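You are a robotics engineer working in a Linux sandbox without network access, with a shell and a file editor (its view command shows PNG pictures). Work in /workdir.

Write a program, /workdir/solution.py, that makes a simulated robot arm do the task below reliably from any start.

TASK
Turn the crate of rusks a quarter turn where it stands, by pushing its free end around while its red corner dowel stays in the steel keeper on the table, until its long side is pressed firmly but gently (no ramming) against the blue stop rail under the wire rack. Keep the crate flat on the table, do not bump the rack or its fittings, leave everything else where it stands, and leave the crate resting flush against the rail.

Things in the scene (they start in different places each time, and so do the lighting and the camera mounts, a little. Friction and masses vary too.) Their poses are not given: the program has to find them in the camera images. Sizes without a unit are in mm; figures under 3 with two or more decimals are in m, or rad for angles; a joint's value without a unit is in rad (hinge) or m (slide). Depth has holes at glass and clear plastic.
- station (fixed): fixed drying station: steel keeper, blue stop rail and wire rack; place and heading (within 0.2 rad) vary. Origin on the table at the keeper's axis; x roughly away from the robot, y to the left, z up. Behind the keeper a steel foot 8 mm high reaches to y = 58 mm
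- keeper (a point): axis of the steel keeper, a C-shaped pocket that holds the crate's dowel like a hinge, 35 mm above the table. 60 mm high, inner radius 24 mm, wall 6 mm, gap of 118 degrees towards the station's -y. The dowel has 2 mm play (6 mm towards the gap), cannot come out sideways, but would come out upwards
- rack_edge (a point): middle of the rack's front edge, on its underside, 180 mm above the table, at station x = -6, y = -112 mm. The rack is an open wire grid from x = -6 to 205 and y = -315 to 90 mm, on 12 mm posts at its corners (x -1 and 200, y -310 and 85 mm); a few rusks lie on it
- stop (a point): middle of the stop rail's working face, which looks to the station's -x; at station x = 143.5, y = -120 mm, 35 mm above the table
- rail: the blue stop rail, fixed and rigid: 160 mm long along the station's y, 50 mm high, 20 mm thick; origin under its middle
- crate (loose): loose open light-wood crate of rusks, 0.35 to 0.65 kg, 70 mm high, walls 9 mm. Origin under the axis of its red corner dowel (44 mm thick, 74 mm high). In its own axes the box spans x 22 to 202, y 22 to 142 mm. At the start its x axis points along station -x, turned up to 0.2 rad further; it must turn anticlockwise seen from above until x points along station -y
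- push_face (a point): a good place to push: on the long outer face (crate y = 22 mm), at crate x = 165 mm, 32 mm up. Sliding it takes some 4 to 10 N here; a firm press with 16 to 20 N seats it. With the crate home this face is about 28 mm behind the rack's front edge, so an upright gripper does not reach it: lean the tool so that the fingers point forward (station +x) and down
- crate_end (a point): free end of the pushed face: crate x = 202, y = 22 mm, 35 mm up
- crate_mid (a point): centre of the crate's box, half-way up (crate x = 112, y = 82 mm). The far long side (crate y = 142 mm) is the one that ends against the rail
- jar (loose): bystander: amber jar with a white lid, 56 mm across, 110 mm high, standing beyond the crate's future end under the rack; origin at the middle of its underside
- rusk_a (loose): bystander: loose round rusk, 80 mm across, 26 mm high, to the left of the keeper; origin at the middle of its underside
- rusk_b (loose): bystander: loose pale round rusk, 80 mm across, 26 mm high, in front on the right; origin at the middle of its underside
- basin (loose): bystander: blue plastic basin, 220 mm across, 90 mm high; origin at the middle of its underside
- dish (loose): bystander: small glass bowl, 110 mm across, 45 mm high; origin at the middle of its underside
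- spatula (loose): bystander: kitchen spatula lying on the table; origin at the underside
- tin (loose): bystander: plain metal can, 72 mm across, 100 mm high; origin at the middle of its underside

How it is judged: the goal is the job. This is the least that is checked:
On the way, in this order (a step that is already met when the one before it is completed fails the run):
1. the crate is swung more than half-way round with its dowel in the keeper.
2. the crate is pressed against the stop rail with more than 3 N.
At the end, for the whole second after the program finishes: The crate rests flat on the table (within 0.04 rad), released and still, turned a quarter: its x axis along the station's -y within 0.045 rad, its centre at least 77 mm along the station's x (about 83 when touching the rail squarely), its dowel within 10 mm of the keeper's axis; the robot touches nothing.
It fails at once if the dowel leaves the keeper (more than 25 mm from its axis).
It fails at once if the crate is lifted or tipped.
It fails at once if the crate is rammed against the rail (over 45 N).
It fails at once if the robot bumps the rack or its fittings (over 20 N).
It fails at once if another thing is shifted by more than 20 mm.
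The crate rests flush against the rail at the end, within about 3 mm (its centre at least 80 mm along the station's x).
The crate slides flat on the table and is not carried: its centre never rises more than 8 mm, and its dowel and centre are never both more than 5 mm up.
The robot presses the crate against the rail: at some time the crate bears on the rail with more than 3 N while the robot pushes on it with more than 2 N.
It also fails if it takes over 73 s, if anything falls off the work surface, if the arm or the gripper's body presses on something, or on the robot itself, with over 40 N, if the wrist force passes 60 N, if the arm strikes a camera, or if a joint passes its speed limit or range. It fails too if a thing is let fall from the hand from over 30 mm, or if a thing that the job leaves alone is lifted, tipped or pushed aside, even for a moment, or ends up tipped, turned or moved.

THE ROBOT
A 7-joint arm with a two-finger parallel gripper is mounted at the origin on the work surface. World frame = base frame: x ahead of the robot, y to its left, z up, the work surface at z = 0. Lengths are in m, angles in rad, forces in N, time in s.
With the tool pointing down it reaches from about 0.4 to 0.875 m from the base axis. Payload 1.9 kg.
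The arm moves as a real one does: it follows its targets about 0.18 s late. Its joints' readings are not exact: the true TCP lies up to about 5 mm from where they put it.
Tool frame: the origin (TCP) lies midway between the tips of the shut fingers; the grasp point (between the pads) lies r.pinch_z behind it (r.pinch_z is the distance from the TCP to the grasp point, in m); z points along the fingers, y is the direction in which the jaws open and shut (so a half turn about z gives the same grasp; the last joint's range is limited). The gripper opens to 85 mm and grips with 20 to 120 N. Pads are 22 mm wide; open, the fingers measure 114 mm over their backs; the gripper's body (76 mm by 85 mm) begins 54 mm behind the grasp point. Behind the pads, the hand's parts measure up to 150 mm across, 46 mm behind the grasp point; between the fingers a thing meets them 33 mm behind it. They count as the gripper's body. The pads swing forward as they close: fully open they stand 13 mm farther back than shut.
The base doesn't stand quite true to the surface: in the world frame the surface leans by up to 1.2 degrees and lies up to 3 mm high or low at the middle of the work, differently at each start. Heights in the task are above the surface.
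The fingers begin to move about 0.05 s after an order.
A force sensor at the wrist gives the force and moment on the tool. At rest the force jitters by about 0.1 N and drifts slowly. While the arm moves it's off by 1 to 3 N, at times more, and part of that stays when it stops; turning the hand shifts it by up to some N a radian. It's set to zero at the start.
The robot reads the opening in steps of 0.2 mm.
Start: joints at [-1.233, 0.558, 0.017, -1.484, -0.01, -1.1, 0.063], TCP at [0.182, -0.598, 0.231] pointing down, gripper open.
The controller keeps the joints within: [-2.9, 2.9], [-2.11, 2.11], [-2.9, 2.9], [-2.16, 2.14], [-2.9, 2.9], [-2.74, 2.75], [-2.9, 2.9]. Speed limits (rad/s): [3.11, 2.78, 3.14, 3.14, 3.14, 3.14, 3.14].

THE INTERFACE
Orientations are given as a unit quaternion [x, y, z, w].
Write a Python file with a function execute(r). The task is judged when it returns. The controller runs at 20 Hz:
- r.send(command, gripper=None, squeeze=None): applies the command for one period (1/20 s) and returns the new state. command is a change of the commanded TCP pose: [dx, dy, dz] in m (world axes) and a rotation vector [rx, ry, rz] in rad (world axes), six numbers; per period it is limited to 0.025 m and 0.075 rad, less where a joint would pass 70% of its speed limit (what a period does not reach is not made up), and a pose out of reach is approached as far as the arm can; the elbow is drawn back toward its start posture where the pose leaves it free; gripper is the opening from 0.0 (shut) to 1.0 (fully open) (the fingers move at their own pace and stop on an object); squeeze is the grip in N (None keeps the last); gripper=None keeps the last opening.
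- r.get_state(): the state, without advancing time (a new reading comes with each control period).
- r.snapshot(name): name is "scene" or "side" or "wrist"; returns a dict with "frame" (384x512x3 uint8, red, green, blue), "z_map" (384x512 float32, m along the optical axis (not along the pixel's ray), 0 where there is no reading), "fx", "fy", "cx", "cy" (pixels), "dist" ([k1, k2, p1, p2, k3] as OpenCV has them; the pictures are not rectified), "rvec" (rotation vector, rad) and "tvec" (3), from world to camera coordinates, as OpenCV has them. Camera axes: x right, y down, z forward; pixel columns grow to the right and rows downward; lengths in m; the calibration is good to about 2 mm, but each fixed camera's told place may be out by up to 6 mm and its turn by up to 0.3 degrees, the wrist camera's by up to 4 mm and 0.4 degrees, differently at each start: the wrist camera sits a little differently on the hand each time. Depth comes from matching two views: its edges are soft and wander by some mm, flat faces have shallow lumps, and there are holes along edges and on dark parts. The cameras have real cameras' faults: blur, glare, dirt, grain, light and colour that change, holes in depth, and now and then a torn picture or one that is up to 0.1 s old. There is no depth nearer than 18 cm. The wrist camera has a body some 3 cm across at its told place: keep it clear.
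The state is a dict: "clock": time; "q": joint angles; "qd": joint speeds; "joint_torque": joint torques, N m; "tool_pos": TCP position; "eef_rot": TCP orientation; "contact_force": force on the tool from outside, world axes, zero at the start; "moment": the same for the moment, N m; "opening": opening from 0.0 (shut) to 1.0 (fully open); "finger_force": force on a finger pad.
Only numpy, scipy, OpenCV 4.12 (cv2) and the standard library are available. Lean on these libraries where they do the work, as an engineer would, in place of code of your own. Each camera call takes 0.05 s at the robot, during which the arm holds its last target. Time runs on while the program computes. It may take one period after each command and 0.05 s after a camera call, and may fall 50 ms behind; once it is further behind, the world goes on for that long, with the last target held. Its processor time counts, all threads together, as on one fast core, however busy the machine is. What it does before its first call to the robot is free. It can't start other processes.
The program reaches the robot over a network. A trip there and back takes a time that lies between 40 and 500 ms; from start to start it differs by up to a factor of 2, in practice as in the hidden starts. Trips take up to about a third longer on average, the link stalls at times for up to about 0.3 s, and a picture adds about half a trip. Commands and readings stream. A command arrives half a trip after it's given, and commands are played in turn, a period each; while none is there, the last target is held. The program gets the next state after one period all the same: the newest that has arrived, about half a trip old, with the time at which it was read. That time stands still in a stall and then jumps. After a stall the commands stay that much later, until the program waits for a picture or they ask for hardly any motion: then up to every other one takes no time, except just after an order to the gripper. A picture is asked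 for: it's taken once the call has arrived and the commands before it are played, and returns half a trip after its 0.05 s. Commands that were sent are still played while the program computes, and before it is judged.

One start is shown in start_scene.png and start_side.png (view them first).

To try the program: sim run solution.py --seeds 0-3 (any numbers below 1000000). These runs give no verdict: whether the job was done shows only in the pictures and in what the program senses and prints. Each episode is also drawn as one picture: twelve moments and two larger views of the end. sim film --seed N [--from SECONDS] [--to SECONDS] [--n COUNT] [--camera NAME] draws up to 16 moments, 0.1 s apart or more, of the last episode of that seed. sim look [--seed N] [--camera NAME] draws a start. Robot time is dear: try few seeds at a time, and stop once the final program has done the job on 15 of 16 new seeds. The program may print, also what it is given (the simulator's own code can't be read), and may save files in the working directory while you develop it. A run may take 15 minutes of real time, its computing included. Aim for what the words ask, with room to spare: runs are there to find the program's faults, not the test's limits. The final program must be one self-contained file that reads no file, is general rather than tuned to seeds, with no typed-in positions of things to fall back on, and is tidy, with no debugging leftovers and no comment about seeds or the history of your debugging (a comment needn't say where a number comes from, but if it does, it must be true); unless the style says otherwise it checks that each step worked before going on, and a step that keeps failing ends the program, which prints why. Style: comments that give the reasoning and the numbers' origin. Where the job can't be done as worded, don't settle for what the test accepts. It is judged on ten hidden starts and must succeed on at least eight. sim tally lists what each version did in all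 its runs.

View /workdir/start_scene.png

View /workdir/start_side.png

```bash
cd /workdir; ls -la; sim --help; sim run --help; sim look --help; sim film --help; nproc; python3 -c "import matplotlib"
```

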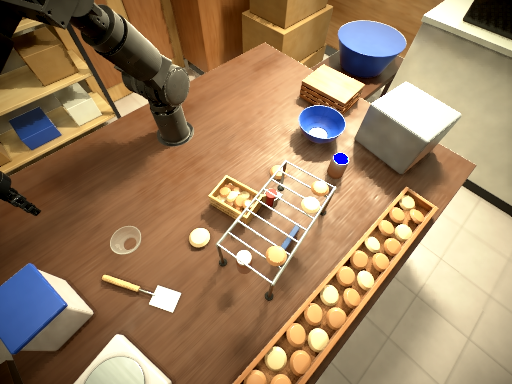

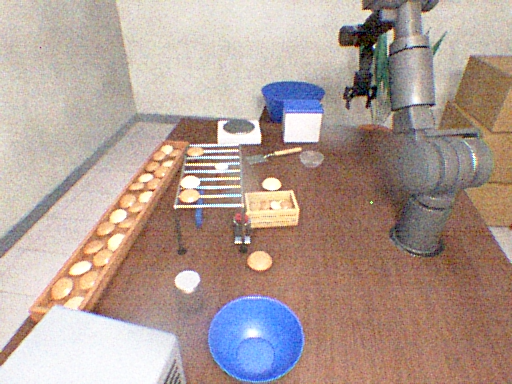

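```text
total 676
drwxr-xr-x  3 agent agent   4096 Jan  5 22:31 .
drwxr-xr-x 23 root  root    4096 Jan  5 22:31 ..
drwxr-xr-x  2 agent agent   4096 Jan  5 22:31 pics
-rw-r--r--  1 agent agent 289467 Jan  1  1970 start_scene.png
-rw-r--r--  1 agent agent 387230 Jan  1  1970 start_side.png
usage: sim [-h] {run,look,film,tally} ...

positional arguments:
  {run,look,film,tally}

options:
  -h, --help            show this help message and exit
usage: sim run [-h] [--seeds SEEDS] [--film] program

positional arguments:
  program

options:
  -h, --help     show this help message and exit
  --seeds SEEDS
  --film
usage: sim look [-h] [--seed SEED] [--camera CAMERA]

options:
  -h, --help       show this help message and exit
  --seed SEED
  --camera CAMERA
usage: sim film [-h] [--seed SEED] [--from START] [--to STOP] [--n N]
                [--camera CAMERA]

options:
  -h, --help       show this help message and exit
  --seed SEED
  --from START
  --to STOP
  --n N
  --camera CAMERA
4
Traceback (most recent call last):
  File "<string>", line 1, in <module>
    import matplotlib
ModuleNotFoundError: No module named 'matplotlib'
```

```bash
cd /workdir; mkdir -p data; cat > cap.py <<'E'
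import numpy as np, pickle, time
def execute(r):
    s=r.get_state(); print(s, r.pinch_z, [a for a in dir(r) if a[0]!='_'])
    d={}
    for n in ['scene','side','wrist']:
        d[n]=r.snapshot(n); print(n,r.get_state()['clock'],{k:v for k,v in d[n].items() if k not in('frame','z_map')})
    d['s']=s
    pickle.dump(d,open('data/c_%d.pkl'%int(abs(d['scene']['tvec'][0])*1e6),'wb'))
E
sim run cap.py --seeds 0-1; ls data pics
```

```text
seed 0: ran (1.67 s)
  peaks (forces smoothed over 0.04 s; joint_speed as a share of its limit): {'wrist_N': 0.1, 'joint_speed': 0.0}
  printed:
    {'clock': 0.0, 'q': array([-1.23279474,  0.55886103,  0.01739871, -1.48482666, -0.01020639,
           -1.09960698,  0.06260494]), 'qd': array([-0.00164121, -0.00066372, -0.00127755,  0.00045906,  0.00052457,
            0.0017317 ,  0.00037299]), 'joint_torque': array([-2.74281988e-01, -7.72331910e+01, -2.44660681e+00,  1.50322954e+01,
           -7.30982654e-01,  1.98460232e-04,  5.07209349e-03]), 'tool_pos': array([ 0.18156556, -0.59769932,  0.23041462]), 'eef_rot': array([ 8.03293021e-01, -5.95583468e-01, -6.38714180e-04, -4.96610234e-04]), 'contact_force': array([0., 0., 0.]), 'moment': array([-0.00288492, -0.00186607, -0.00433938]), 'finger_force': 0.0, 'opening': 0.9989461358313818} 0.0187 ['Unreachable', 'get_state', 'pinch_z', 'send', 'snapshot']
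    scene 0.1083 {'fx': 262.3644444444445, 'fy': 262.3644444444445, 'cx': 255.5, 'cy': 191.5, 'dist': array([-0.0058,  0.0002,  0.    ,  0.    ,  0.    ]), 'rvec': array([ 2.43927261,  0.97455656, -0.25800196]), 'tvec': array([-0.41947439, -0.28169885,  1.31208098])}
    side 0.2167 {'fx': 349.00800000000004, 'fy': 348.10400000000004, 'cx': 247.98000000000002, 'cy': 193.44400000000002, 'dist': array([-0.05142,  0.05377, -0.00019,  0.00067, -0.01749]), 'rvec': array([ 0.23807171, -2.73252497,  1.40063745]), 'tvec': array([0.58022243, 0.17468802, 1.17879198])}
    wrist 0.3583 {'fx': 354.504, 'fy': 354.504, 'cx': 257.46799999999996, 'cy': 194.596, 'dist': array([0.1049, 0.    , 0.    , 0.    , 0.    ]), 'rvec': array([-0.45060546,  3.02684253,  0.47135377]), 'tvec': array([-0.020114  ,  0.55609419,  0.56921907])}
seed 1: ran (1.74 s)
  peaks (forces smoothed over 0.04 s; joint_speed as a share of its limit): {'wrist_N': 0.02, 'joint_speed': 0.0}
  printed:
    {'clock': 0.0, 'q': array([-1.23282307,  0.55887991,  0.01738168, -1.4848277 , -0.0102107 ,
           -1.099597  ,  0.06259847]), 'qd': array([-1.35194693e-03, -2.89848969e-05,  1.73946123e-03,  1.36684049e-03,
            1.07080855e-03,  1.05779571e-03,  4.32560153e-04]), 'joint_torque': array([ 7.79434577e-01, -5.04682129e+01, -2.12166562e+00,  1.97510293e+01,
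           -6.84773764e-01, -9.75152419e-03,  4.94410143e-03]), 'tool_pos': array([ 0.18153834, -0.59770787,  0.23040374]), 'eef_rot': array([ 8.03282793e-01, -5.95597256e-01, -6.46339266e-04, -4.94136223e-04]), 'contact_force': array([0., 0., 0.]), 'moment': array([ 0.00428215, -0.00979735,  0.00289865]), 'finger_force': 0.0, 'opening': 0.9989461358313818} 0.0187 ['Unreachable', 'get_state', 'pinch_z', 'send', 'snapshot']
    scene 0.1083 {'fx': 262.3644444444445, 'fy': 262.3644444444445, 'cx': 255.5, 'cy': 191.5, 'dist': array([-0.0058,  0.0002,  0.    ,  0.    ,  0.    ]), 'rvec': array([ 2.42059439,  0.91882648, -0.28286982]), 'tvec': array([-0.43934246, -0.25342478,  1.29579091])}
    side 0.2667 {'fx': 349.00800000000004, 'fy': 348.10400000000004, 'cx': 247.98000000000002, 'cy': 193.44400000000002, 'dist': array([-0.05142,  0.05377, -0.00019,  0.00067, -0.01749]), 'rvec': array([ 0.18711966, -2.7334429 ,  1.40283848]), 'tvec': array([0.58520476, 0.14865208, 1.20569196])}
    wrist 0.4167 {'fx': 354.504, 'fy': 354.504, 'cx': 257.46799999999996, 'cy': 194.596, 'dist': array([0.1049, 0.    , 0.    , 0.    , 0.    ]), 'rvec': array([-0.45043968,  3.02626921,  0.47342948]), 'tvec': array([-0.02013516,  0.55569144,  0.56908885])}
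2 run
data:
c_419474.pkl
c_439342.pkl

pics:
```

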